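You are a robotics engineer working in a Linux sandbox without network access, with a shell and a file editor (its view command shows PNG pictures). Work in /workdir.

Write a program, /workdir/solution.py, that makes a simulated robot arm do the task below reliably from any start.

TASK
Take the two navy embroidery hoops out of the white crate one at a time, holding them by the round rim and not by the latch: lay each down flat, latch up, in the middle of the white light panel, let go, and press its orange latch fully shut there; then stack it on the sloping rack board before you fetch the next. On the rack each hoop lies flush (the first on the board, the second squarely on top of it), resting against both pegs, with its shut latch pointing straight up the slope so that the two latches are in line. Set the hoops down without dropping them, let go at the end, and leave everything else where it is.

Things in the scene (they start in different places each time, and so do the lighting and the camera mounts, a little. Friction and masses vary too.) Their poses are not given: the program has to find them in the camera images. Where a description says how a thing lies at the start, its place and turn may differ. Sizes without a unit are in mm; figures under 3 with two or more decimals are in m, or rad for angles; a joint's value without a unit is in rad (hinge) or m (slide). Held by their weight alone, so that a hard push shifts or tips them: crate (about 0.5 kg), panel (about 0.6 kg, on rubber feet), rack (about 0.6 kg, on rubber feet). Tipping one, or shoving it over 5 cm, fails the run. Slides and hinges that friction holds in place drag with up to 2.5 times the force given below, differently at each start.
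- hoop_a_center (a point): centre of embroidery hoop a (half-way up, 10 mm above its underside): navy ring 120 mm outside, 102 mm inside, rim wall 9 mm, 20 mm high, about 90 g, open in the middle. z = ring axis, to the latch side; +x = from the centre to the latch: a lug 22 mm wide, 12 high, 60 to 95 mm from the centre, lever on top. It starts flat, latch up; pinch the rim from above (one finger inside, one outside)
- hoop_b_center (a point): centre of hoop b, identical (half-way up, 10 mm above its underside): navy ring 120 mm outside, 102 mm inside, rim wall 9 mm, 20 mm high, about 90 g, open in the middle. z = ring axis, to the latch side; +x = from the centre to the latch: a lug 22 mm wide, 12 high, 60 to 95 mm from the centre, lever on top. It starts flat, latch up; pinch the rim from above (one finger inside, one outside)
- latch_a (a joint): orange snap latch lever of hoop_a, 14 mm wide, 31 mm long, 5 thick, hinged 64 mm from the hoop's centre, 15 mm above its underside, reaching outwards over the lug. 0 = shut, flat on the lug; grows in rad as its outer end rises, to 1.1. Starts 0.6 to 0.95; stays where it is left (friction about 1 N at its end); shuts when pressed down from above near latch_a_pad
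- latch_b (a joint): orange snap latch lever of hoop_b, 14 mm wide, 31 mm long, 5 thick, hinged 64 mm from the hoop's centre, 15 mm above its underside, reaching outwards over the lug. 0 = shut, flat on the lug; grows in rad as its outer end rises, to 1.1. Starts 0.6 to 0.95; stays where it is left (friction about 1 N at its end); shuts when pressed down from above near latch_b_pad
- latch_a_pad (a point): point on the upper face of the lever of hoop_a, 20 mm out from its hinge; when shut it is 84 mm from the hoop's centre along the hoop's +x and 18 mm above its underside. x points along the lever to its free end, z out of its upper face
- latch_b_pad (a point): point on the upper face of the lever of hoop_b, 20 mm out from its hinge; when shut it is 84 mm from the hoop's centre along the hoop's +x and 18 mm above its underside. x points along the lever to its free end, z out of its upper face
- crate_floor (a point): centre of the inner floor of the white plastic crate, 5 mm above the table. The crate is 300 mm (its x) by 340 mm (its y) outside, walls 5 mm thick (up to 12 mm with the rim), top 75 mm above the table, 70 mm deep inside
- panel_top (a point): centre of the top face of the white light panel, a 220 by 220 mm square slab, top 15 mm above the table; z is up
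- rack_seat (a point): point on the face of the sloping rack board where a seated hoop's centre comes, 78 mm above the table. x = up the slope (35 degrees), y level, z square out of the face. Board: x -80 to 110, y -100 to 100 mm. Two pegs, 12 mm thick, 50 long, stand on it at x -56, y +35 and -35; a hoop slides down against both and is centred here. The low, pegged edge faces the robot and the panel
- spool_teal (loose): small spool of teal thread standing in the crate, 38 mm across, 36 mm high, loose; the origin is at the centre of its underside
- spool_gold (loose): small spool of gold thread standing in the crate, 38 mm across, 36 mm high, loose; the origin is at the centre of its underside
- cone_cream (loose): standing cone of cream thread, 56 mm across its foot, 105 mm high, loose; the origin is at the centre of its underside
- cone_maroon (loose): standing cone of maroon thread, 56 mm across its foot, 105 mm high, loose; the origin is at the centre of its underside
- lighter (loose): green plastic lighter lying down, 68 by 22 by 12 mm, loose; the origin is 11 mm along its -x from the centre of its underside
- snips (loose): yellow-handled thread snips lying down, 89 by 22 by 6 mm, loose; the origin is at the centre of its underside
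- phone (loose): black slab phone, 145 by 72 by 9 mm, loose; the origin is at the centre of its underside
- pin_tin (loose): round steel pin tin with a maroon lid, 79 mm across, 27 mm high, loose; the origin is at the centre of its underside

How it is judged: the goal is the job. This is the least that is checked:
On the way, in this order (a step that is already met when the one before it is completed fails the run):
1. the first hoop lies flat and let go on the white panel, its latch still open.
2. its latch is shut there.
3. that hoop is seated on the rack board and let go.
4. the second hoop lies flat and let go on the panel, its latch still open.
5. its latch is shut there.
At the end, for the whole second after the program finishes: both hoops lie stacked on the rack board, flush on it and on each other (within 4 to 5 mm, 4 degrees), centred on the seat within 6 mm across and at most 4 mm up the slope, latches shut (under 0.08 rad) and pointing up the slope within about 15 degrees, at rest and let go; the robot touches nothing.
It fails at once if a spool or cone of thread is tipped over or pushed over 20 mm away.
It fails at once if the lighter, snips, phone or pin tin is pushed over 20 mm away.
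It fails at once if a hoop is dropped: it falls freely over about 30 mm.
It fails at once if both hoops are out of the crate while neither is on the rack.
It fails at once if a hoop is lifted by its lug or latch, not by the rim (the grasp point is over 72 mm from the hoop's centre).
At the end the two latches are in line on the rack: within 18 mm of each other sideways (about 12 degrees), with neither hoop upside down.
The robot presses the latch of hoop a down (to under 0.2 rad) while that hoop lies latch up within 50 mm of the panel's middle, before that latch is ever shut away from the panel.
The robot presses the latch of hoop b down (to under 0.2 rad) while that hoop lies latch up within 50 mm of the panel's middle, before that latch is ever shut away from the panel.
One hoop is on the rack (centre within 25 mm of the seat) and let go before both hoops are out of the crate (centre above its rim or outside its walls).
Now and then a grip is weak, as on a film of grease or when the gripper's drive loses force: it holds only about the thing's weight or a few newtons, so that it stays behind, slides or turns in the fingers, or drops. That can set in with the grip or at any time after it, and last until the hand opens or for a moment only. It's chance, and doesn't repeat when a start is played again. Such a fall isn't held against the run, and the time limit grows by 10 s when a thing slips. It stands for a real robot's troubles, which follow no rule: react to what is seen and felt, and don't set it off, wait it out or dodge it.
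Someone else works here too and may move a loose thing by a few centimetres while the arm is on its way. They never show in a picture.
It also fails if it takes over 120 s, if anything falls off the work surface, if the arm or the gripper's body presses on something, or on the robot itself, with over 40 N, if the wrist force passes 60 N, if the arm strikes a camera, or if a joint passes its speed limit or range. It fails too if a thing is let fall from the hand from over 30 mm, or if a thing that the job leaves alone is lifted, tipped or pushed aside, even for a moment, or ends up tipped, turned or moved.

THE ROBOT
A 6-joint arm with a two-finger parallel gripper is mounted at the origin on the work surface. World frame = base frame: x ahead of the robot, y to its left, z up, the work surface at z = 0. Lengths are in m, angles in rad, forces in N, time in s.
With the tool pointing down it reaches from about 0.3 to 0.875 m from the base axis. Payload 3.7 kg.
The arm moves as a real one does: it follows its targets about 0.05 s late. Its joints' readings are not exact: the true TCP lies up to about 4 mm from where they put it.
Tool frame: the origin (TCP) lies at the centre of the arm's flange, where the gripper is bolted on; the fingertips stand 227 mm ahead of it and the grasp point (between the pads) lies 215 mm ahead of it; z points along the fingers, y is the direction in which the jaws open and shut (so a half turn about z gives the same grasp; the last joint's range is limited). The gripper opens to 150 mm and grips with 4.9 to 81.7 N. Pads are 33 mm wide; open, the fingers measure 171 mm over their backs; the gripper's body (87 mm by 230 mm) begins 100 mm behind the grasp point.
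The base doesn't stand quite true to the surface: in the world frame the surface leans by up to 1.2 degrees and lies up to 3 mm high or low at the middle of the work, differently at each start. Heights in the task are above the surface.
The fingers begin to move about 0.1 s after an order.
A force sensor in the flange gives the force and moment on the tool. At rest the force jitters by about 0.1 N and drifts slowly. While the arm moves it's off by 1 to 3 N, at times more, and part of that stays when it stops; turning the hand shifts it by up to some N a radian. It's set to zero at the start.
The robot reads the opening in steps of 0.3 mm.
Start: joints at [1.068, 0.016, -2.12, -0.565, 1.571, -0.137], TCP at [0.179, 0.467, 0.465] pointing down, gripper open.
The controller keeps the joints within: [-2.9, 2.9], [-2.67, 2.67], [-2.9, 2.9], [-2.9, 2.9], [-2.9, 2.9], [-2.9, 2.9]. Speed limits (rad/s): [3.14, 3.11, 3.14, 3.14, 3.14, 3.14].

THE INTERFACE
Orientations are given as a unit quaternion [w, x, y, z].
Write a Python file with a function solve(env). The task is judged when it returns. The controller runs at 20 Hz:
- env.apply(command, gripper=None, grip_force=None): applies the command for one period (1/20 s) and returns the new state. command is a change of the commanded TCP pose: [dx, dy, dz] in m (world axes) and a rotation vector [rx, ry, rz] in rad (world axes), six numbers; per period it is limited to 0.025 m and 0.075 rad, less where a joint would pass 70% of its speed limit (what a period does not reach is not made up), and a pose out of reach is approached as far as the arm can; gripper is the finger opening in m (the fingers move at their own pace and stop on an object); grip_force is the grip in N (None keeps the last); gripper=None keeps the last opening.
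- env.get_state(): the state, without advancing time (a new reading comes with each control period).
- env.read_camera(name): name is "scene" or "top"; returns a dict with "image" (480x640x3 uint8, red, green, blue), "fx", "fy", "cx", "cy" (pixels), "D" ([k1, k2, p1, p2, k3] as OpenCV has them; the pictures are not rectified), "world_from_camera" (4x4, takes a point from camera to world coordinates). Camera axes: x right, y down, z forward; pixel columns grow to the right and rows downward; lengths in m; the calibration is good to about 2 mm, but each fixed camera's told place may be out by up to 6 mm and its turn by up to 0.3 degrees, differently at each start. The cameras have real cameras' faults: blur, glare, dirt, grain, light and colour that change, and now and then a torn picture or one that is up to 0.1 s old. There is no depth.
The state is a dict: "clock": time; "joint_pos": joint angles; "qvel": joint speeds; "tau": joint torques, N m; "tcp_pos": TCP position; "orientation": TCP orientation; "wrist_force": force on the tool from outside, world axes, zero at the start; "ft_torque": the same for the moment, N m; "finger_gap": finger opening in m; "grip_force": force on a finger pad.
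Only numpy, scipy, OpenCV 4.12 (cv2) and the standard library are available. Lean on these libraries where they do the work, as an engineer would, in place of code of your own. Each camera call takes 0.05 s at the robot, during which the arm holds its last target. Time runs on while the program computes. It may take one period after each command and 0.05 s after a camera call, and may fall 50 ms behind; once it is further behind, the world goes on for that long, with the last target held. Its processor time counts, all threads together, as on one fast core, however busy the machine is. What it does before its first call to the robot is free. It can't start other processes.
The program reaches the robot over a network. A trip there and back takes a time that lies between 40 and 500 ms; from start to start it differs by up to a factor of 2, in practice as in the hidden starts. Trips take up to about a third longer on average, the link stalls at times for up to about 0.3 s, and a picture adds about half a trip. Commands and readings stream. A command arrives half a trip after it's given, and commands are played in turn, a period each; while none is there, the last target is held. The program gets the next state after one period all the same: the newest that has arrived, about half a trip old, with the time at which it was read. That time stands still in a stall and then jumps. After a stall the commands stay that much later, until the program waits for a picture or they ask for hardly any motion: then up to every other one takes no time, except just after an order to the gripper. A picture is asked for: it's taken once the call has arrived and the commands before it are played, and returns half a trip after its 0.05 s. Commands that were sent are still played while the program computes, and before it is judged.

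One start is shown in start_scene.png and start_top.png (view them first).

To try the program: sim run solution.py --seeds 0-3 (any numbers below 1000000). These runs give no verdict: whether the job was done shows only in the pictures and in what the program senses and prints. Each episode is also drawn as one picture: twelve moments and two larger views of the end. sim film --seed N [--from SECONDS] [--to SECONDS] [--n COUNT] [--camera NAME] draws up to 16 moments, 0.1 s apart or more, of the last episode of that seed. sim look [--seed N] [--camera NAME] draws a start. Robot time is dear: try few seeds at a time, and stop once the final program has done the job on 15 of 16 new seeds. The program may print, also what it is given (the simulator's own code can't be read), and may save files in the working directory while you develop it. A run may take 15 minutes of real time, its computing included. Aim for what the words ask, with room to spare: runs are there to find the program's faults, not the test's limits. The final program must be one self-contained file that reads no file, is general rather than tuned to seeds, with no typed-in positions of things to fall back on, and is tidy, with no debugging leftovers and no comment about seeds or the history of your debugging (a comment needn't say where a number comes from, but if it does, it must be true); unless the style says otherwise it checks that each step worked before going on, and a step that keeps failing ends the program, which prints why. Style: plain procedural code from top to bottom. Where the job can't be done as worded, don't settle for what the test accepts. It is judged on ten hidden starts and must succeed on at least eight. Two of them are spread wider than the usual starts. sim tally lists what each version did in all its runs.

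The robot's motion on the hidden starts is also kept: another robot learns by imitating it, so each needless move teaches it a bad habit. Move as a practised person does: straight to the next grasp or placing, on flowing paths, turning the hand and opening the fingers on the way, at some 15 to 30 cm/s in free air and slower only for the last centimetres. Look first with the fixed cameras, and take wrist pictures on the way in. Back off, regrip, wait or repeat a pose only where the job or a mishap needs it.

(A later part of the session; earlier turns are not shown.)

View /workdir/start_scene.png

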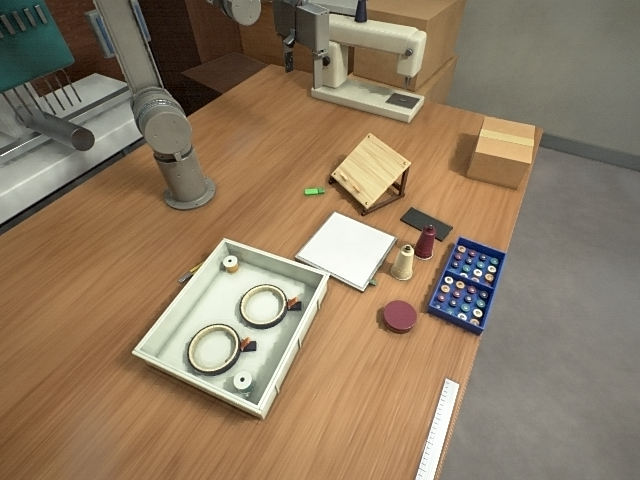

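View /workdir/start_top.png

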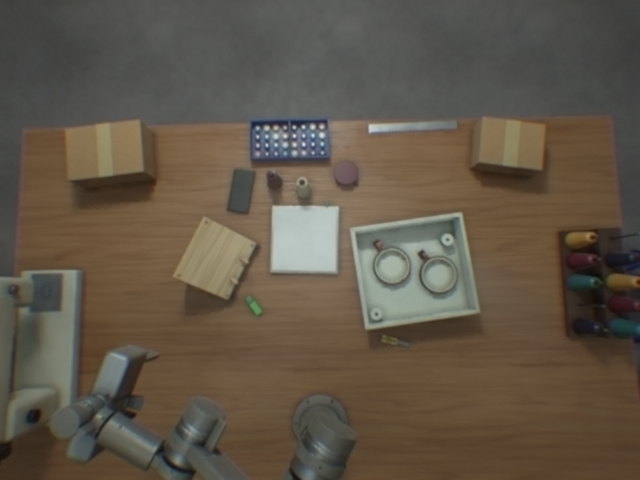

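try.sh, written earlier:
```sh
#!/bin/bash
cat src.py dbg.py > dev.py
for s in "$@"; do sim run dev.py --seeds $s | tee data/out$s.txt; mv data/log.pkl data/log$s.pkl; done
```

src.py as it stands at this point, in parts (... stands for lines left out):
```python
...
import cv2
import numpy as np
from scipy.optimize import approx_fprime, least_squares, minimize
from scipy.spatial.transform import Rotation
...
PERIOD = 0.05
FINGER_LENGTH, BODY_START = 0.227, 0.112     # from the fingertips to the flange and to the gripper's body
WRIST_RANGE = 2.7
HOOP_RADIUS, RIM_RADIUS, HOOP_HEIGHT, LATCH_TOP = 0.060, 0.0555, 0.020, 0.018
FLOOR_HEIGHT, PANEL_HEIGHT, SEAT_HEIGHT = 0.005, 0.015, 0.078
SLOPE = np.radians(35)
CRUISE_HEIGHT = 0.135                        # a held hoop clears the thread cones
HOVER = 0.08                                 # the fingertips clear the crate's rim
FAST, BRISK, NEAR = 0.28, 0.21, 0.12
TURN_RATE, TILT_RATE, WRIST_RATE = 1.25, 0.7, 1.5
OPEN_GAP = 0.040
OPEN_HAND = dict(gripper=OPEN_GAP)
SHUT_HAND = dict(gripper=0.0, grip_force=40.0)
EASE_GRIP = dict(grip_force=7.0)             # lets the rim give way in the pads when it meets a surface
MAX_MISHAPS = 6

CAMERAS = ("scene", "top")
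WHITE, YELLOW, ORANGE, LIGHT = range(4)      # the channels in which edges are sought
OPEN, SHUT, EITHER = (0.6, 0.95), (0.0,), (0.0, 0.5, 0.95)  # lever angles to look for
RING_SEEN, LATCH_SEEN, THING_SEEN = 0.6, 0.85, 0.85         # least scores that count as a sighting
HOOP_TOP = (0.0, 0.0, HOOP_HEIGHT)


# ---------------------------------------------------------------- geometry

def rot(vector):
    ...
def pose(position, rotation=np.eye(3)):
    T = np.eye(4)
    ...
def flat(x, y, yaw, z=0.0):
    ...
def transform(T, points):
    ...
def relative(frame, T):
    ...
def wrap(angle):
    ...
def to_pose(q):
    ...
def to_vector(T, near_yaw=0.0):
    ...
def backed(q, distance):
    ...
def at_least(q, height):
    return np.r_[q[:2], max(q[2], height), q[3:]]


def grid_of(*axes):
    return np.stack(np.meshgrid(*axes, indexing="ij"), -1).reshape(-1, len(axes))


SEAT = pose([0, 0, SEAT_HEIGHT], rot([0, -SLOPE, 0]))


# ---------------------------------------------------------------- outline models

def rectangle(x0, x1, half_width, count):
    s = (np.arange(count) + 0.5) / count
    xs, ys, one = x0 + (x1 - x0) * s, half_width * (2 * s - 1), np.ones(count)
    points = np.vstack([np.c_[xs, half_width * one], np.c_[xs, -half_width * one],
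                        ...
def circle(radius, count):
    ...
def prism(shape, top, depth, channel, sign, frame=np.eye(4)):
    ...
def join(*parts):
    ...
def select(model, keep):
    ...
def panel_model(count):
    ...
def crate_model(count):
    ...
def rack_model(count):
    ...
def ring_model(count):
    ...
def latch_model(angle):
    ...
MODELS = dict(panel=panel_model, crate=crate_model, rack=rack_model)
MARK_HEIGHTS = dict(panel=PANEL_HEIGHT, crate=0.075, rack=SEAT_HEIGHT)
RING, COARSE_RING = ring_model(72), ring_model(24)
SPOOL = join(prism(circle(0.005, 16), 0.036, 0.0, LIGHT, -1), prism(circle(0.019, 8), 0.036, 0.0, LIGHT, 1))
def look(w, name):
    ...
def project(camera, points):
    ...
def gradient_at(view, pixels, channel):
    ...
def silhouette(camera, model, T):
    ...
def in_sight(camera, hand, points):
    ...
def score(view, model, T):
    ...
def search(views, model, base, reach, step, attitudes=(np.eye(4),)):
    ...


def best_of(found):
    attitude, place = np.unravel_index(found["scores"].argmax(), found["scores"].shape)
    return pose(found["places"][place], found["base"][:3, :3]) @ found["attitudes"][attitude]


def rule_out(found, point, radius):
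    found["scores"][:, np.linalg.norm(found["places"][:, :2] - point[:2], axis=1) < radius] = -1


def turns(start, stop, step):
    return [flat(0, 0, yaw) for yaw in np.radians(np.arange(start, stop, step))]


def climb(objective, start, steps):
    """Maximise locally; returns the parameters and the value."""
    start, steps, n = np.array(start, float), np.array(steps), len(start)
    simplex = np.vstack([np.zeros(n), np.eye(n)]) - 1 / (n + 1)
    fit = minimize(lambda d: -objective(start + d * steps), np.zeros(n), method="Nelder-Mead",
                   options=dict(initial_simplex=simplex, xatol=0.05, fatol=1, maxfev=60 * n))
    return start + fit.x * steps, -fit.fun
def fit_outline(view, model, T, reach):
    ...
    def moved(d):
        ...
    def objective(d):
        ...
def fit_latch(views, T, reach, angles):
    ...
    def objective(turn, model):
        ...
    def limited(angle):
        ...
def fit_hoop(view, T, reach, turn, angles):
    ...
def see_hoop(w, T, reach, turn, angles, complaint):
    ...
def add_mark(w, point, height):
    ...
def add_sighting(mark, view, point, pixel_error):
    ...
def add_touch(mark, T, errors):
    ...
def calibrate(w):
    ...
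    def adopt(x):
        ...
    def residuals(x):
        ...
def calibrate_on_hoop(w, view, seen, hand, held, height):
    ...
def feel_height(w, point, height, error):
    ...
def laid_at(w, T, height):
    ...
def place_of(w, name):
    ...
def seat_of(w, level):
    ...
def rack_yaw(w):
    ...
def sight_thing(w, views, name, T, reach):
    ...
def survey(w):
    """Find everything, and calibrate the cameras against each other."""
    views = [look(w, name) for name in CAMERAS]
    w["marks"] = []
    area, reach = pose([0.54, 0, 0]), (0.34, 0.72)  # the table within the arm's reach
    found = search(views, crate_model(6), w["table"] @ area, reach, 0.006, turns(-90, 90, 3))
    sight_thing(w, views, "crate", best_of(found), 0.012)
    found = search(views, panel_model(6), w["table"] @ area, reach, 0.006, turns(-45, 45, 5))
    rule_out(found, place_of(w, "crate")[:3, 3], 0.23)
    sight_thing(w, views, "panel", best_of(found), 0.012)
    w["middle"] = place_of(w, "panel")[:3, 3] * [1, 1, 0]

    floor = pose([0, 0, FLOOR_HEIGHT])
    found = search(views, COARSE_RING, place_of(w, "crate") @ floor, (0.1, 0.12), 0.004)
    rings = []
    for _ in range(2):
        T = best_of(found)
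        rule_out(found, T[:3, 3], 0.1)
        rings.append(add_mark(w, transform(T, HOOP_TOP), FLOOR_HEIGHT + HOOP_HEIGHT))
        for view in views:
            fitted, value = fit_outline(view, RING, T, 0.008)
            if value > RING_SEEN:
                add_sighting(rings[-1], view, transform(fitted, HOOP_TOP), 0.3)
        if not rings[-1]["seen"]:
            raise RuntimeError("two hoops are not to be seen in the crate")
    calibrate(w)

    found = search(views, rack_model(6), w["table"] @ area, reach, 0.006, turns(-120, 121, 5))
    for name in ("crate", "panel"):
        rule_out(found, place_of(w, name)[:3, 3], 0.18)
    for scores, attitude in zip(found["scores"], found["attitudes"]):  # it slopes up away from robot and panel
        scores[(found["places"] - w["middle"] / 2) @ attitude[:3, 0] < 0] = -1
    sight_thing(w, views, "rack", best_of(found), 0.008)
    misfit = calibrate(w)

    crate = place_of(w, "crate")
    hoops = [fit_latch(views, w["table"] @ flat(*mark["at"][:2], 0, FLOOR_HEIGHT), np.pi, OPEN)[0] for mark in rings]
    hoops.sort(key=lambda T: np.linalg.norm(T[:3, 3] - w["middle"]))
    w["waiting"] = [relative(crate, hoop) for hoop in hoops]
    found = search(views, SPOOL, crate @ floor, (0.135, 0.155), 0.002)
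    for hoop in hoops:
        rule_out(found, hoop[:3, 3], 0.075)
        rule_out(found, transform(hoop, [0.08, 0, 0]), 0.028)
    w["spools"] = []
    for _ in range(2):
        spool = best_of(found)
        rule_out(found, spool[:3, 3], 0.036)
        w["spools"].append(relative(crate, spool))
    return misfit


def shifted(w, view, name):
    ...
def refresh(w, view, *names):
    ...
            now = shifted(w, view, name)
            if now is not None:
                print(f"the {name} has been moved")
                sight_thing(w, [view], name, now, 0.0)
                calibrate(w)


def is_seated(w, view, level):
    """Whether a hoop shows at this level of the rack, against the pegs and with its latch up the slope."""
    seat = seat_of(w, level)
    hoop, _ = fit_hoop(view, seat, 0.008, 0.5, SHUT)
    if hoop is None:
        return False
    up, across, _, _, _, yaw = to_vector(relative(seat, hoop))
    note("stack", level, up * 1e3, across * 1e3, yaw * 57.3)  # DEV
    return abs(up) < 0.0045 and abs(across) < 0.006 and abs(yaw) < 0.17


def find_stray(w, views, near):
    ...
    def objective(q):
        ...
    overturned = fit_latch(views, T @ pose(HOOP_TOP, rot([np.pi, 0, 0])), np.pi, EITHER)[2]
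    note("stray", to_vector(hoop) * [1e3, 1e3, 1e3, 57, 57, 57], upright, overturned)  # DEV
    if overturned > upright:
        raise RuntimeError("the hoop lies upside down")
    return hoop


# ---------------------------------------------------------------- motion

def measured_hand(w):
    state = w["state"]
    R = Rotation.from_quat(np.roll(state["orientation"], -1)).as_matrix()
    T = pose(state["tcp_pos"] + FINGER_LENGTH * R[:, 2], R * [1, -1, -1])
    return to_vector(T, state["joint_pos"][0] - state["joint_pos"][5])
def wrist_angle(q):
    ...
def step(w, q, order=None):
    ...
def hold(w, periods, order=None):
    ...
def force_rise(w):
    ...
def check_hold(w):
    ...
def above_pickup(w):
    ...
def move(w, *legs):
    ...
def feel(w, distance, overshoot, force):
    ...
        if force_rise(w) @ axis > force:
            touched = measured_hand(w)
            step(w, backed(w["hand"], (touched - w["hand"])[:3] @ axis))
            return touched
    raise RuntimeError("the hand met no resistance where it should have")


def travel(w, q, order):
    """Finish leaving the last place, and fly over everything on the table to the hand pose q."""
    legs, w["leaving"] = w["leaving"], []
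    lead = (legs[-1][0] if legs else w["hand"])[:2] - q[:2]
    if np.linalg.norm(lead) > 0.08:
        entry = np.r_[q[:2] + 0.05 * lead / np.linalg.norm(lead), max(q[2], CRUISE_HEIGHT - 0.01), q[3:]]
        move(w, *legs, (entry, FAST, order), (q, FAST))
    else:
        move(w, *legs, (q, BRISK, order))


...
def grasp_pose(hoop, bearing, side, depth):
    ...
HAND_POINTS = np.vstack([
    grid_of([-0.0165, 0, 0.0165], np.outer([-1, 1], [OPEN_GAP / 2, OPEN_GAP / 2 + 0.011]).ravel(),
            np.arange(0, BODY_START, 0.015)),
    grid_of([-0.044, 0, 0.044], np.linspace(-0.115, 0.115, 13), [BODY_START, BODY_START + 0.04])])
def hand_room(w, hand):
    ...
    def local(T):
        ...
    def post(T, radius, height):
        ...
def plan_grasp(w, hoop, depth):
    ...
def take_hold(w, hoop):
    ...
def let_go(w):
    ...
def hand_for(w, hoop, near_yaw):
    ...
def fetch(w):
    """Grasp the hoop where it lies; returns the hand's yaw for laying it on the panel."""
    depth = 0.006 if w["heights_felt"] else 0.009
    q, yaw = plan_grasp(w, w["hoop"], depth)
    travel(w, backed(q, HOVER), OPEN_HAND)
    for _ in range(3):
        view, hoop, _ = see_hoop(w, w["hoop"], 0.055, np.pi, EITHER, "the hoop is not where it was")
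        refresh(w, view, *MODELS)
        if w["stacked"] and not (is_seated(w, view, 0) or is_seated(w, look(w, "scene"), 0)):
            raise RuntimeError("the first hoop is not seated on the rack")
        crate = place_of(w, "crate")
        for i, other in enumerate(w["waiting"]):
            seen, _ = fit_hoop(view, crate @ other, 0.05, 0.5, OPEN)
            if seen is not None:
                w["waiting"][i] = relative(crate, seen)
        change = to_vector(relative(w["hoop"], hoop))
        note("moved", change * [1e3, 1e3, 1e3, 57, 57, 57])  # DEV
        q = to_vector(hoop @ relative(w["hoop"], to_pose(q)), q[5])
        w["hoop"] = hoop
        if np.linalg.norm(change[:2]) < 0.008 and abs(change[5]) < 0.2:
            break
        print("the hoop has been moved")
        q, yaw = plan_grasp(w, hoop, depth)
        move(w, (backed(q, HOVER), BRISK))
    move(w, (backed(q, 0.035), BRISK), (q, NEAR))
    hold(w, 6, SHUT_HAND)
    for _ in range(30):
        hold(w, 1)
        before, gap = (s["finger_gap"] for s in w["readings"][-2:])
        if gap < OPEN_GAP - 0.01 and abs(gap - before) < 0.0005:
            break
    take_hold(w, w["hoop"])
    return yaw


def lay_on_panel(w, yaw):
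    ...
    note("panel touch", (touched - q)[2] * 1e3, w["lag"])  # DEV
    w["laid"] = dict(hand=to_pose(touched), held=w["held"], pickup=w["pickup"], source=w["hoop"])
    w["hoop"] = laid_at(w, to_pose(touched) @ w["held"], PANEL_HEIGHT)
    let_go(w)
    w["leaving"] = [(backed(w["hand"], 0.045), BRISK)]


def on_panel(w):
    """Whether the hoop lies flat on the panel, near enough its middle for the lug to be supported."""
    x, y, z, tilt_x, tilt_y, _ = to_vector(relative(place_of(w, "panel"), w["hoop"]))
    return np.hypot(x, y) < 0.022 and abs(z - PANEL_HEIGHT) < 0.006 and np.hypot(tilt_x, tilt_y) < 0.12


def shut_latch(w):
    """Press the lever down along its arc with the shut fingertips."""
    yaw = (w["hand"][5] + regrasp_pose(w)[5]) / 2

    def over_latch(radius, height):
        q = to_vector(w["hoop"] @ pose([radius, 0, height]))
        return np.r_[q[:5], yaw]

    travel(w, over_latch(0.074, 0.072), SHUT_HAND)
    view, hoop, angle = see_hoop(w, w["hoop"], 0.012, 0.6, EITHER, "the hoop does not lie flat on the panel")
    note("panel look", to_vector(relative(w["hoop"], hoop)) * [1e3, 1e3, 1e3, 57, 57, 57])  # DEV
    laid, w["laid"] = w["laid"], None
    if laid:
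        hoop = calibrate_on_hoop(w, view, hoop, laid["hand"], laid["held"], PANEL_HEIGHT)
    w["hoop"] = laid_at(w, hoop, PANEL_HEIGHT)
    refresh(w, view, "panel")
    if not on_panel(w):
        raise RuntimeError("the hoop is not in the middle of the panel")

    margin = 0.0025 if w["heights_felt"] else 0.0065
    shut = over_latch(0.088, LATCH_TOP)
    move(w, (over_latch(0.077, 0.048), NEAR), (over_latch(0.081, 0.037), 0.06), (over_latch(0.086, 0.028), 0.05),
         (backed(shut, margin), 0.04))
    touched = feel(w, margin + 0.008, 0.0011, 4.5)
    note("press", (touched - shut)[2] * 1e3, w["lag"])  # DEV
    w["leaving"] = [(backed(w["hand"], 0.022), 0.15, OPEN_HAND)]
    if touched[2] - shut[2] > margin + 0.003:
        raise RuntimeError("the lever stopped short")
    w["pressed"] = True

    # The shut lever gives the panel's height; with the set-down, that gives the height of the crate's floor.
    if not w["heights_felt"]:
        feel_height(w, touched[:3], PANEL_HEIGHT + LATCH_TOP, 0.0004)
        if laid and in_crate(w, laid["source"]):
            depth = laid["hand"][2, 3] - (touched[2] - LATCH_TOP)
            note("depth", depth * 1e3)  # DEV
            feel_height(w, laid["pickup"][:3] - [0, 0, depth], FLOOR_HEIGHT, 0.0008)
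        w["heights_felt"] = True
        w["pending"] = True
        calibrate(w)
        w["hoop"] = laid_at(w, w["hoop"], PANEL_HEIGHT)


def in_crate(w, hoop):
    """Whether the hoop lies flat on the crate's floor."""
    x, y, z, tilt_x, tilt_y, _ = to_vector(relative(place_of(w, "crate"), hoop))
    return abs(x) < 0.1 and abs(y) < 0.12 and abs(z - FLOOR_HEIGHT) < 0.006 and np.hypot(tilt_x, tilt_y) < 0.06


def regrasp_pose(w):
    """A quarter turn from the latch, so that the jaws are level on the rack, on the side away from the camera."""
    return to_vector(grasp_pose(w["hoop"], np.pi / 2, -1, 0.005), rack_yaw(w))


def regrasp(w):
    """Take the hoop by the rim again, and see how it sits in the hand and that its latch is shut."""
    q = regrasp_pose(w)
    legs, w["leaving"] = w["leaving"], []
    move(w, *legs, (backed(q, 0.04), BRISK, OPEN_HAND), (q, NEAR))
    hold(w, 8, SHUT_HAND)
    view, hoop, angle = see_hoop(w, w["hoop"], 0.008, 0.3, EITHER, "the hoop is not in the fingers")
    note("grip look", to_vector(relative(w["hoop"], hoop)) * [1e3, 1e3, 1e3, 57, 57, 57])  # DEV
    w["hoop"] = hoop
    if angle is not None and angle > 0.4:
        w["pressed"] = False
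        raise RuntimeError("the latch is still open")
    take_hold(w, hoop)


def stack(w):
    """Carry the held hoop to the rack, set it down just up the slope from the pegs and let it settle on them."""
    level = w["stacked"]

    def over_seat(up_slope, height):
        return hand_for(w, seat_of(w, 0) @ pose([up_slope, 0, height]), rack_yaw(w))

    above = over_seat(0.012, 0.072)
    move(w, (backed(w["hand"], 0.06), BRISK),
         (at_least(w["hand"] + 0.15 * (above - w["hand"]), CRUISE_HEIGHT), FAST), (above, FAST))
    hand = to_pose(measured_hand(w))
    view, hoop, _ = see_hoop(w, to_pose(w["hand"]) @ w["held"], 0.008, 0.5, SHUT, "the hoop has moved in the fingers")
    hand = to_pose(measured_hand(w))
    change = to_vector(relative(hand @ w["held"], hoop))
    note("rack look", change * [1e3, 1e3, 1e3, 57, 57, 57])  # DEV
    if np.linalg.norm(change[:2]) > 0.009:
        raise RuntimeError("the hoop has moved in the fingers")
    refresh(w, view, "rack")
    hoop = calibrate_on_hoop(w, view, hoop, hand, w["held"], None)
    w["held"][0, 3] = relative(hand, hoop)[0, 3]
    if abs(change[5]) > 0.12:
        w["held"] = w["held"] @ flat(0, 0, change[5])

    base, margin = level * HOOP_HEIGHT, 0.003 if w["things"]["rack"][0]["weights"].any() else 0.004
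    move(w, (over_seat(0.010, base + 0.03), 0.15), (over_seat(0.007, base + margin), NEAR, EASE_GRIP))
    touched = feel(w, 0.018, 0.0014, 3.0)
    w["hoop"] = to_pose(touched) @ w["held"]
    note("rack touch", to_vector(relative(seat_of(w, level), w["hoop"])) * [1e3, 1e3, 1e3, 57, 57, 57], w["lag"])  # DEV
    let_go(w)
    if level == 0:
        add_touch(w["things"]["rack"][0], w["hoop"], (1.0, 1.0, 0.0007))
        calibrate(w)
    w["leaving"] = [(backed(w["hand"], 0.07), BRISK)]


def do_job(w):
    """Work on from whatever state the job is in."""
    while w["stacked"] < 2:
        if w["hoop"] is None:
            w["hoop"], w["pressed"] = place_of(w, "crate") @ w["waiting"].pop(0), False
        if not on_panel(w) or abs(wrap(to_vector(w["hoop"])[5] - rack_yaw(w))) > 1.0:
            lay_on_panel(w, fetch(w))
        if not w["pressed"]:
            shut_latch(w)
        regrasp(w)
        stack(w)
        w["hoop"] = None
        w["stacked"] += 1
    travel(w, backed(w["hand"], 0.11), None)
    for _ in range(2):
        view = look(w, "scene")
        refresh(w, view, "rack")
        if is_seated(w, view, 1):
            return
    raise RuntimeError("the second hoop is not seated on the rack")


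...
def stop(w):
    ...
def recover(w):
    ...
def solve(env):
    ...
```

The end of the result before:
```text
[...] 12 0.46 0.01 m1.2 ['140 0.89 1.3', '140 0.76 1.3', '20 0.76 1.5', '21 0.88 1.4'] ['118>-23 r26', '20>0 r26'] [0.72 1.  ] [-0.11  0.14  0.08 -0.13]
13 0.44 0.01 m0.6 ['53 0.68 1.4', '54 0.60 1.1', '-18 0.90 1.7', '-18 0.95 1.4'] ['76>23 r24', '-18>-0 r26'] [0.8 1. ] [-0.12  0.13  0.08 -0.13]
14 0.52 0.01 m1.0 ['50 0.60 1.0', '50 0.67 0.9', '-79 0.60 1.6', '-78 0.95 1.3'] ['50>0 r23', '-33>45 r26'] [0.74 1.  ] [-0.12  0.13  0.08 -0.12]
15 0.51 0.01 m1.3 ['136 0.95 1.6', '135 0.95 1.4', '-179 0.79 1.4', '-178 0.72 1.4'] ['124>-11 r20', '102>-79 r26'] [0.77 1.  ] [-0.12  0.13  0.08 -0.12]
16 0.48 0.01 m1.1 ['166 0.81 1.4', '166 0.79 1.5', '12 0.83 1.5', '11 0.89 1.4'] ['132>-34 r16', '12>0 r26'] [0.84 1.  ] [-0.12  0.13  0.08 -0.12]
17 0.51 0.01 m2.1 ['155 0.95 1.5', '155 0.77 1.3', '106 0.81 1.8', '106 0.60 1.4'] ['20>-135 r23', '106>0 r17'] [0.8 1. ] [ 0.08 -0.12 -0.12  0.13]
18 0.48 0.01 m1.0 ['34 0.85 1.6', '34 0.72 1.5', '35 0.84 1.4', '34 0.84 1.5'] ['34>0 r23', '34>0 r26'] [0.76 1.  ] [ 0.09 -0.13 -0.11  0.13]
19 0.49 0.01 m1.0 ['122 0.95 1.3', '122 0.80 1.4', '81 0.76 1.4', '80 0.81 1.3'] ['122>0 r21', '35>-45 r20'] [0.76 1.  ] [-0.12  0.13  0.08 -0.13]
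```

```bash
cd /workdir; python3 - <<'E'
s=open('src.py').read()
def rep(a,b,n=1):
    global s
    assert s.count(a)>=1,a
    s=s.replace(a,b)
def between(a,b,new):
    global s
    i=s.index(a); j=s.index(b,i) if b else len(s)
    s=s[:i]+new+s[j:]
rep("RING_SEEN, LATCH_SEEN, THING_SEEN = 0.6, 0.85, 0.85 ","RING_SEEN, LATCH_SEEN, THING_SEEN = 0.55, 0.85, 0.85")
rep("MAX_MISHAPS = 6","MAX_MISHAPS, LAST_RETRY_TIME = 6, 105.0")
between("def rule_out(","def turns(",'''def rule_out(found, point, radius):
    """Strike out the poses whose origin lies within `radius` of the point."""
    across = np.linalg.norm(found["places"][:, :2] - point[:2], axis=1)
    near = np.flatnonzero(across < radius)
    for scores, attitude in zip(found["scores"], found["attitudes"]):
        above = found["places"][near, 2] + attitude[2, 3] - point[2]
        scores[near[np.hypot(across[near], above) < radius]] = -1


''')
rep('''    area, reach = pose([0.54, 0, 0]), (0.34, 0.72)  # the table within the arm's reach
''','')
rep('w["table"] @ area, reach,','w["table"] @ WORK_AREA, WORK_REACH,')
rep('''rot([0, -SLOPE, 0]))
''','''rot([0, -SLOPE, 0]))
WORK_AREA, WORK_REACH = pose([0.54, 0, 0]), (0.34, 0.72)  # the part of the table within the arm's reach
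''')
between("def is_seated(","# ---------------------------------------------------------------- motion",'''def is_seated(w, hoop, level):
    """Whether this pose is at that level of the rack, against the pegs and with the latch up the slope."""
    if hoop is None:
        return False
    up, across, height, tilt_x, tilt_y, yaw = to_vector(relative(seat_of(w, level), hoop))
    note("stack", level, up * 1e3, across * 1e3, height * 1e3, yaw * 57.3)  # DEV
    return (abs(up) < 0.0055 and abs(across) < 0.007 and abs(height) < 0.006
            and np.hypot(tilt_x, tilt_y) < 0.1 and abs(yaw) < 0.18)


def shows_seated(w, view, level):
    return is_seated(w, fit_hoop(view, seat_of(w, level), 0.008, 0.5, SHUT)[0], level)


def find_stray(w, views, tilts, least):
    """Search the table for the hoop being worked on, at these tilts; returns its ring's pose or None."""
    attitudes = [pose([0, 0, rest + HOOP_RADIUS * np.sin(tilt)], rot([*(tilt * direction), 0]))
                 for tilt in np.radians(tilts) for direction in circle(1.0, max(1, round(30 * np.sin(tilt))))[0]
                 for rest in np.arange(0.002, 0.07, 0.012)]
    found = search(views, ring_model(16), w["table"] @ WORK_AREA, WORK_REACH, 0.006, attitudes)
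    others = [place_of(w, "crate") @ hoop for hoop in w["waiting"]] + [seat_of(w, 0)] * w["stacked"]
    for other in others:
        rule_out(found, other[:3, 3], 0.015)

    def objective(q):
        return np.mean([score(view, RING, to_pose(np.r_[q, 0])) for view in views])

    best = None
    for _ in range(8):
        T = best_of(found)
        rule_out(found, T[:3, 3], 0.02)
        q, value = climb(objective, to_vector(T)[:5], (0.004, 0.004, 0.005, 0.1, 0.1))
        note("candidate", q * [1e3, 1e3, 1e3, 57, 57], value)  # DEV
        if value > least and all(np.linalg.norm(q[:3] - other[:3, 3]) > 0.014 for other in others):
            best, least = to_pose(np.r_[q, 0]), value
    return best


def lies_flat_on(w, hoop, name, height, reach):
    """Whether the hoop lies level at `height`, within `reach` of the middle of the crate or the panel."""
    x, y, z, tilt_x, tilt_y, _ = to_vector(relative(place_of(w, name), hoop))
    return np.hypot(x, y) < reach and abs(z - height) < 0.006 and np.hypot(tilt_x, tilt_y) < 0.07


def in_crate(w, hoop):
    return lies_flat_on(w, hoop, "crate", FLOOR_HEIGHT, 0.14)


def mid_panel(w, hoop):
    """Near enough the panel's middle for the lug to be supported."""
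    return lies_flat_on(w, hoop, "panel", PANEL_HEIGHT, 0.022)


''')
between("def on_panel(","def shut_latch","")
between("def in_crate(w, hoop):\n    \"\"\"Whether the hoop lies flat on the crate","def regrasp_pose","")
rep("if not on_panel(w):",'if not mid_panel(w, w["hoop"]):')
rep('        w["pending"] = True\n','')
rep("np.linalg.norm(lead) > 0.08:","np.linalg.norm(lead) > 0.15:")
rep('''        if w["stacked"] and not (is_seated(w, view, 0) or is_seated(w, look(w, "scene"), 0)):
            raise RuntimeError("the first hoop is not seated on the rack")
''','''        if w["unchecked"]:
            check_stack(w, view, "top")
''')
rep('''    legs, w["leaving"] = w["leaving"], []
    move(w, *legs, (backed(q, 0.04), BRISK, OPEN_HAND), (q, NEAR))
''','''    travel(w, backed(q, 0.04), OPEN_HAND, (q, NEAR))
''')
rep('''def travel(w, q, order):
    """Finish leaving the last place, and fly over everything on the table to the hand pose q."""''','''def travel(w, q, order, *then):
    """Finish leaving the last place, fly over everything on the table to the hand pose q, and go on from there."""''')
rep("(q, FAST))\n    else:\n        move(w, *legs, (q, BRISK, order))","(q, FAST), *then)\n    else:\n        move(w, *legs, (q, BRISK, order), *then)")
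rep('''    hand = to_pose(measured_hand(w))
    view, hoop, _ = see_hoop(w, to_pose''','''    view, hoop, _ = see_hoop(w, to_pose''')
rep("(over_seat(0.010, base + 0.03), 0.15), (over_seat(0.007,","(over_seat(0.009, base + 0.03), 0.15), (over_seat(0.0055,")
between("def do_job(",None,'''def check_stack(w, view, second_camera):
    """See that the hoop last stacked is seated; if it is not, it becomes the hoop being worked on again."""
    level, w["unchecked"] = w["stacked"] - 1, False
    if shows_seated(w, view, level) or shows_seated(w, look(w, second_camera), level):
        return
    if w["hoop"] is not None:
        w["waiting"].insert(0, relative(place_of(w, "crate"), w["hoop"]))
    w["hoop"], w["pressed"], w["stacked"] = seat_of(w, level), True, level
    raise RuntimeError("the hoop is not seated on the rack")


def do_job(w):
    """Work on from whatever state the job is in."""
    while w["stacked"] < 2:
        if w["hoop"] is None:
            w["hoop"], w["pressed"] = place_of(w, "crate") @ w["waiting"].pop(0), False
        if not mid_panel(w, w["hoop"]) or abs(wrap(to_vector(w["hoop"])[5] - rack_yaw(w))) > 1.0:
            lay_on_panel(w, fetch(w))
        if not w["pressed"]:
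            shut_latch(w)
        regrasp(w)
        stack(w)
        w["hoop"], w["unchecked"] = None, True
        w["stacked"] += 1
    if w["unchecked"]:
        travel(w, backed(w["hand"], 0.11), None)
        view = look(w, "scene")
        refresh(w, view, "rack")
        check_stack(w, view, "scene")


# ---------------------------------------------------------------- mishaps

def stop(w):
    """Brake, wait until the readings have caught up, and take the hand's pose from them."""
    velocity = w["sent"][-1] - w["sent"][-2]
    if np.linalg.norm(force_rise(w)) < 8:
        for share in (0.7, 0.4, 0.15):
            step(w, w["hand"] + share * velocity)
    hold(w, round(w["lag"]) + 2)
    w["hand"] = measured_hand(w)


def look_around(w):
    """Swing aside, out of both cameras' way, and find the hoop wherever it has come to rest."""
    bearing = min(np.arctan2(w["hand"][1], w["hand"][0]) + 0.9, 1.6)
    aside = np.r_[0.36 * np.cos(bearing), 0.36 * np.sin(bearing), 0.23, 0, 0, w["hand"][5]]
    aside[5] += wrist_angle(aside) - np.clip(wrist_angle(aside), -2, 2)
    move(w, (at_least(w["hand"], 0.18), BRISK), (aside, FAST))
    views = [look(w, name) for name in CAMERAS]
    refresh(w, views[0], *MODELS)
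    ring = find_stray(w, views, (0, 10), 0.95)
    if ring is None:
        ring = find_stray(w, views, range(0, 61, 10), RING_SEEN)
    if ring is None:
        raise RuntimeError("the hoop is nowhere to be seen")
    hoop, _, upright = fit_latch(views, ring, np.pi, EITHER)
    overturned = fit_latch(views, ring @ pose(HOOP_TOP, rot([np.pi, 0, 0])), np.pi, EITHER)[2]
    note("stray", to_vector(hoop) * [1e3, 1e3, 1e3, 57, 57, 57], upright, overturned)  # DEV
    if overturned > upright:
        raise RuntimeError("the hoop lies upside down")
    if in_crate(w, hoop):
        return laid_at(w, hoop, FLOOR_HEIGHT)
    return laid_at(w, hoop, PANEL_HEIGHT) if mid_panel(w, hoop) else hoop


def recover(w):
    """Put down what is still in the hand, and find the hoop again."""
    stop(w)
    w["leaving"], w["laid"], w["held_gap"] = [], None, None
    if w["held"] is not None and w["state"]["finger_gap"] > 0.005:
        if not above_pickup(w):
            lay_on_panel(w, rack_yaw(w) - to_vector(w["held"], rack_yaw(w) - w["hand"][5])[5])
            return
        rise = relative(to_pose(w["pickup"]), to_pose(w["hand"]))[2, 3]
        move(w, (backed(w["pickup"], min(rise, 0.02)), NEAR, EASE_GRIP), (backed(w["pickup"], 0.001), 0.06))
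    let_go(w)
    if w["hand"][2] < 0.2:
        move(w, (backed(w["hand"], max(0.095 - w["hand"][2], 0.07 if np.hypot(*w["hand"][3:5]) > 0.1 else 0)), BRISK))

    # Most often the hoop still lies flat about where it was last known to be.
    if w["hoop"][2, 2] > 0.995:
        hoop, angle = fit_hoop(look(w, "scene"), w["hoop"], 0.05, np.pi, EITHER)
        if angle is not None:
            w["hoop"] = hoop
            return
    w["hoop"] = look_around(w)
    if w["pressed"] and is_seated(w, w["hoop"], w["stacked"]):
        w["hoop"] = None
        w["stacked"] += 1


def solve(env):
    state = env.get_state()
    w = dict(env=env, state=state, readings=[state], fresh=True, lag=7.0, grip=0.0, leaving=[],
             cameras={}, things={}, table=np.eye(4), heights_felt=False,
             hoop=None, held=None, laid=None, pressed=False, stacked=0, unchecked=False)
    w["hand"] = measured_hand(w)
    w["sent"] = [w["hand"]] * 2
    expose(w)  # DEV

    for _ in range(3):
        try:
            if survey(w) < 2.8:  # otherwise the cameras disagree, as when a picture is torn
                break
        except RuntimeError as trouble:
            print(trouble)
    if "spools" not in w:
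        print("giving up: the scene cannot be made out")
        return

    for mishaps in range(MAX_MISHAPS + 1):
        try:
            if mishaps:
                recover(w)
            do_job(w)
            print("done: both hoops are stacked on the rack with their latches shut")
            return
        except RuntimeError as mishap:
            print(f"at {w['state']['clock']:.1f} s: {mishap}")
            if w["state"]["clock"] > LAST_RETRY_TIME:
                break
    print("giving up: no tries or no time left to put that right")
''')
open('src.py','w').write(s)
E
./try.sh 0 5 13
```

```text
seed 0: ran (49.21 s, 1.31 s of it while the program computed)
  peaks (forces smoothed over 0.04 s; joint_speed as a share of its limit): {'wrist_N': 19.46, 'joint_speed': 0.5}
  printed:
      0.68 calib [ 1.78  0.3  -0.08] 1.308
      0.68 calib [2.4 0.8 0.3] 1.569
      0.68 plan [56.25 92.91 31.94] 0.022
      4.98 ring 1.529
      4.98   latch 0.475 0.950 1.735
      4.98 refresh panel [0.76 0.55 0.09] 2.282
      4.98 refresh crate [ 0.41 -3.04 -0.16] 1.986
      4.98 refresh rack [ 1.64  3.17 -1.11] 1.873
      4.98 ring 1.791
      4.98   latch 1.376 0.950 0.017
      4.98 moved [-0.33  0.01  0.    0.    0.    0.  ]
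      6.70 gap 9.150 36.670
     11.10 panel touch -0.510 6.640
     12.67 ring 0.913
     12.67   latch 1.193 0.861 1.192
     12.67 panel look [-0.9   0.29  0.    0.    0.    1.19]
     12.67 calib [2.32 0.8  0.31] 1.577
     12.67 refresh panel [ 0.46  0.72 -0.07] 2.175
     15.12 press 4.032 5.711
     15.12 depth 5.101
     15.12 calib [6.39 0.74 0.32] 2.130
     17.37 ring 1.498
     17.37   latch 1.067 0.000 -0.194
     17.37 grip look [-1.04  0.15  0.    0.   -0.   -0.19]
     17.37 gap 8.235 37.620
     19.75 ring 1.514
     19.75   latch 0.778 0.000 -0.903
     19.75 rack look [ 1.41 -1.42 -0.53  0.    0.07 -0.01]
     19.75 refresh rack [ 2.49  4.77 -0.6 ] 1.415
     19.75 calib [6.4  0.75 0.34] 2.135
     23.05 rack touch [ 6.49 -0.08 -3.55 -0.03 -0.11  0.01] 6.000
     23.24 calib [ 6.22  0.6  -0.11] 2.072
     23.24 plan [213.75 105.05   9.44] 0.023
     27.48 ring 1.820
     27.48   latch 0.573 0.950 -26.328
     27.48 refresh panel [ 0.26  0.75 -0.06] 2.269
     27.48 refresh crate [-0.05 -2.2  -0.23] 2.065
     27.48 refresh rack [ 3.9   5.21 -1.06] 1.856
     27.48 ring 1.030
     27.48   latch 1.307 0.000 0.517
     27.48 stack 0 1.893 1.191 0.000 0.517
     27.48 moved [ 0.31 -0.34 -0.    0.    0.    0.  ]
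     29.40 gap 9.455 40.539
     34.12 panel touch 0.313 9.000
     36.08 ring 0.915
     36.08   latch 1.190 0.950 -3.579
     36.08 panel look [-1.62  1.01  0.    0.   -0.   -3.56]
     36.08 calib [ 6.23  0.61 -0.08] 2.076
     36.08 refresh panel [ 0.25  0.83 -0.03] 2.225
     38.56 press 0.101 5.516
     40.77 ring 1.447
     40.77   latch 1.069 0.000 0.563
     40.77 grip look [-0.46  1.06  0.    0.    0.    0.56]
     40.77 gap 8.235 37.951
     43.20 ring 1.326
     43.20   latch 0.875 0.000 1.020
     43.20 rack look [ 2.5  -0.45 -0.85  0.03  0.1   1.03]
     43.20 refresh rack [ 3.76  5.94 -0.51] 1.429
     43.66 refresh rack [ 3.69  5.58 -0.63] 1.457
     43.66 calib [ 6.22  0.6  -0.11] 2.072
     46.12 rack touch [ 6.54 -0.1  -1.   -0.03 -0.12  0.01] 7.304
     47.70 refresh rack [ 4.07  5.6  -1.42] 1.708
     47.70 ring 0.714
     47.70   latch 1.075 0.000 0.030
     47.70 stack 1 2.105 0.668 -0.000 0.030
    done: both hoops are stacked on the rack with their latches shut
seed 0 drawn, picture: /workdir/pics/film_27_0.png
1 run
seed 5: ran (59.73 s, 1.24 s of it while the program computed)
  peaks (forces smoothed over 0.04 s; joint_speed as a share of its limit): {'wrist_N': 18.88, 'joint_speed': 0.47}
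  printed:
      0.78 calib [ 0.09  0.83 -0.17] 1.635
      0.78 calib [ 0.5   1.16 -0.08] 2.279
      0.78 plan [281.25 -85.4   74.67] 0.026
      5.00 ring 1.351
      5.00   latch 1.450 0.537 -0.472
      5.00 refresh panel [-0.51  0.7   0.36] 2.103
      5.00 refresh crate [ 0.3  -4.71 -0.02] 1.984
      5.00 refresh rack [ 0.37  2.09 -0.69] 1.666
      5.00 ring 1.598
      5.00   latch 1.516 0.925 -0.330
      5.00 moved [-0.17 -0.01  0.   -0.   -0.   -0.47]
      6.72 gap 10.675 38.217
     12.24 panel touch -0.907 7.215
     13.95 ring 0.959
     13.95   latch 1.246 0.459 -0.463
     13.95 panel look [-4.01  2.03  0.    0.    0.   -0.46]
     13.95 calib [ 0.63  1.15 -0.08] 2.246
     13.95 refresh panel [-0.61  2.94 -0.03] 2.045
     17.05 press 2.672 7.018
     17.05 depth 3.917
     17.05 calib [ 3.71  0.84 -0.09] 1.640
     19.32 ring 1.311
     19.32   latch 1.202 0.000 -2.689
     19.32 grip look [-3.86 -3.5  -0.   -0.   -0.   -2.68]
     19.32 gap 8.540 39.886
     21.62 ring 1.517
     21.62   latch 0.744 0.000 0.445
     21.62 rack look [-1.4  -3.46 -0.7   0.02  0.06 -0.04]
     21.62 refresh rack [ 1.92  5.13 -0.12] 1.380
     21.62 calib [ 3.78  0.85 -0.05] 1.667
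     25.30 rack touch [ 5.96 -0.06 -4.58 -0.02 -0.07  0.  ] 7.167
     25.48 calib [ 3.49  0.75 -0.31] 1.480
     25.48 plan [135.   -62.32 108.42] 0.023
     29.09 ring 1.554
     29.09   latch 1.526 0.916 0.346
     29.09 refresh panel [-1.18  2.17 -0.03] 2.224
     29.09 refresh crate [-0.17 -3.78 -0.08] 1.992
     29.09 refresh rack [ 1.59  3.95 -0.86] 1.593
     29.09 ring 1.179
     29.09   latch 1.330 0.000 1.230
     29.09 stack 0 0.426 1.017 0.000 1.230
     29.09 moved [-0.82 -0.06 -0.    0.    0.    0.34]
     30.88 gap 10.675 39.698
     35.88 panel touch 1.357 8.856
     37.94 ring 0.968
     37.94   latch 1.139 0.950 -2.219
     37.94 panel look [-0.4   1.29  0.    0.   -0.   -2.21]
     37.94 calib [ 3.52  0.77 -0.28] 1.503
     37.94 refresh panel [-1.27  3.   -0.14] 2.134
     40.67 press 0.066 7.032
     42.98 ring 1.270
     42.98   latch 0.893 0.950 -4.278
     42.98 grip look [-0.31 -1.62 -0.    0.    0.   -4.26]
    at 43.0 s: the latch is still open
     45.09 ring 0.965
     45.09   latch 0.886 0.000 6.728
     46.45 ring 0.986
     46.45   latch 0.968 0.000 -1.650
     46.45 panel look [ 0.12  2.14  0.   -0.    0.   -1.64]
     46.45 refresh panel [-1.35  2.96 -0.05] 2.138
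     48.85 press 0.087 7.087
     51.19 ring 1.238
     51.19   latch 0.858 0.000 2.429
     51.19 grip look [-0.54 -1.41  0.    0.   -0.    2.42]
     51.19 gap 8.235 37.733
     53.41 ring 1.293
     53.41   latch 0.851 0.000 0.382
     53.41 rack look [-2.51 -3.84  0.02 -0.03 -0.05  0.34]
     53.41 refresh rack [ 2.37  5.39 -0.19] 1.286
     53.41 calib [ 3.58  0.78 -0.25] 1.528
     56.46 rack touch [ 5.2  -0.04 -1.15  0.01  0.02  0.01] 11.090
     58.17 refresh rack [ 3.2   4.92 -1.  ] 1.421
     58.17 ring 0.894
     58.17   latch 1.067 0.000 0.235
     58.17 stack 1 1.271 0.307 0.000 0.235
    done: both hoops are stacked on the rack with their latches shut
seed 5 drawn, picture: /workdir/pics/film_28_5.png
1 run
seed 13: ran (44.98 s, 1.14 s of it while the program computed)
  peaks (forces smoothed over 0.04 s; joint_speed as a share of its limit): {'wrist_N': 21.78, 'joint_speed': 0.48}; upsets: ['panel was moved 32 mm at 3.0 s']
  printed:
      0.70 calib [ 0.39 -0.06  0.01] 0.562
      0.70 calib [ 0.39 -0.06  0.01] 0.560
      0.70 plan [112.5   75.67  78.6 ] 0.024
      4.28 ring 1.480
      4.28   latch 1.278 0.712 -0.953
      4.28 refresh panel [-18.16 -26.74   0.17] 1.770
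      4.72 refresh panel [-18.   -26.82   0.08] 1.771
    the panel has been moved
      4.72 calib [ 0.39 -0.06  0.01] 0.561
      4.72 refresh crate [-0.19 -0.3  -0.07] 1.922
      4.72 refresh rack [-0.04  0.15  0.09] 1.769
      4.72 ring 1.666
      4.72   latch 1.687 0.886 0.007
      4.72 moved [ 0.16  0.15  0.   -0.    0.   -0.95]
      6.42 gap 10.675 39.935
     10.09 panel touch 1.525 8.000
     11.95 ring 1.073
     11.95   latch 1.214 0.564 4.100
     11.95 panel look [0.42 1.86 0.   0.   0.   4.08]
     11.95 calib [ 0.67 -0.05  0.01] 0.631
     11.95 refresh panel [-0.01 -0.29  0.02] 1.660
     14.90 press 2.685 5.682
     14.90 depth 8.233
     14.90 calib [ 3.03  0.13 -0.14] 1.010
     17.15 ring 1.350
     17.15   latch 1.147 0.000 0.252
     17.15 grip look [-0.04  0.32 -0.   -0.   -0.    0.25]
     17.15 gap 7.930 36.318
     19.48 ring 1.314
     19.48   latch 0.870 0.000 -0.427
     19.48 rack look [-1.39 -1.6  -0.32  0.02  0.04 -0.41]
     19.48 refresh rack [-0.03  0.39  0.15] 1.353
     19.48 calib [ 3.05  0.14 -0.12] 1.018
     21.38 rack touch [ 5.99 -0.06  1.97 -0.01 -0.07  0.  ] 6.052
     21.51 calib [3.09 0.24 0.05] 1.030
     21.51 plan [101.25  -6.71  67.35] 0.023
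     25.41 ring 1.578
     25.41   latch 1.663 0.896 -0.051
     25.41 refresh panel [ 0.11 -0.42  0.32] 1.738
     25.41 refresh crate [-0.46 -0.31  0.  ] 1.943
     25.41 refresh rack [ 1.2   0.59 -0.2 ] 1.728
     25.41 ring 0.951
     25.41   latch 1.254 0.000 -1.687
     25.41 stack 0 0.786 -2.037 -0.000 -1.687
     25.41 moved [-0.09 -0.15  0.    0.   -0.   -0.05]
     27.11 gap 10.980 38.125
     31.12 panel touch 0.374 6.886
     32.86 ring 1.093
     32.86   latch 1.161 0.950 -1.079
     32.86 panel look [-0.93  0.22 -0.    0.    0.   -1.07]
     32.86 calib [3.09 0.25 0.06] 1.031
     32.86 refresh panel [-0.02 -0.67  0.1 ] 1.671
     35.33 press -0.022 6.088
     37.54 ring 1.352
     37.54   latch 1.340 0.000 3.204
     37.54 grip look [-0.76 -0.03 -0.    0.    0.    3.19]
     37.54 gap 8.845 42.541
     39.91 ring 1.248
     39.91   latch 0.941 0.000 -0.296
     39.91 rack look [-0.13 -0.1  -0.75  0.06  0.06 -0.23]
     39.91 refresh rack [1.3  1.41 0.23] 1.283
     39.91 calib [3.1  0.25 0.06] 1.034
     41.89 rack touch [ 5.93 -0.05 -0.37 -0.02 -0.07  0.  ] 5.378
     43.48 refresh rack [ 1.87 -0.7  -0.29] 1.618
     43.48 ring 0.753
     43.48   latch 1.056 0.000 -0.051
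     43.48 stack 1 1.260 -2.557 0.000 -0.051
    done: both hoops are stacked on the rack with their latches shut
seed 13 drawn, picture: /workdir/pics/film_29_13.png
1 run
```

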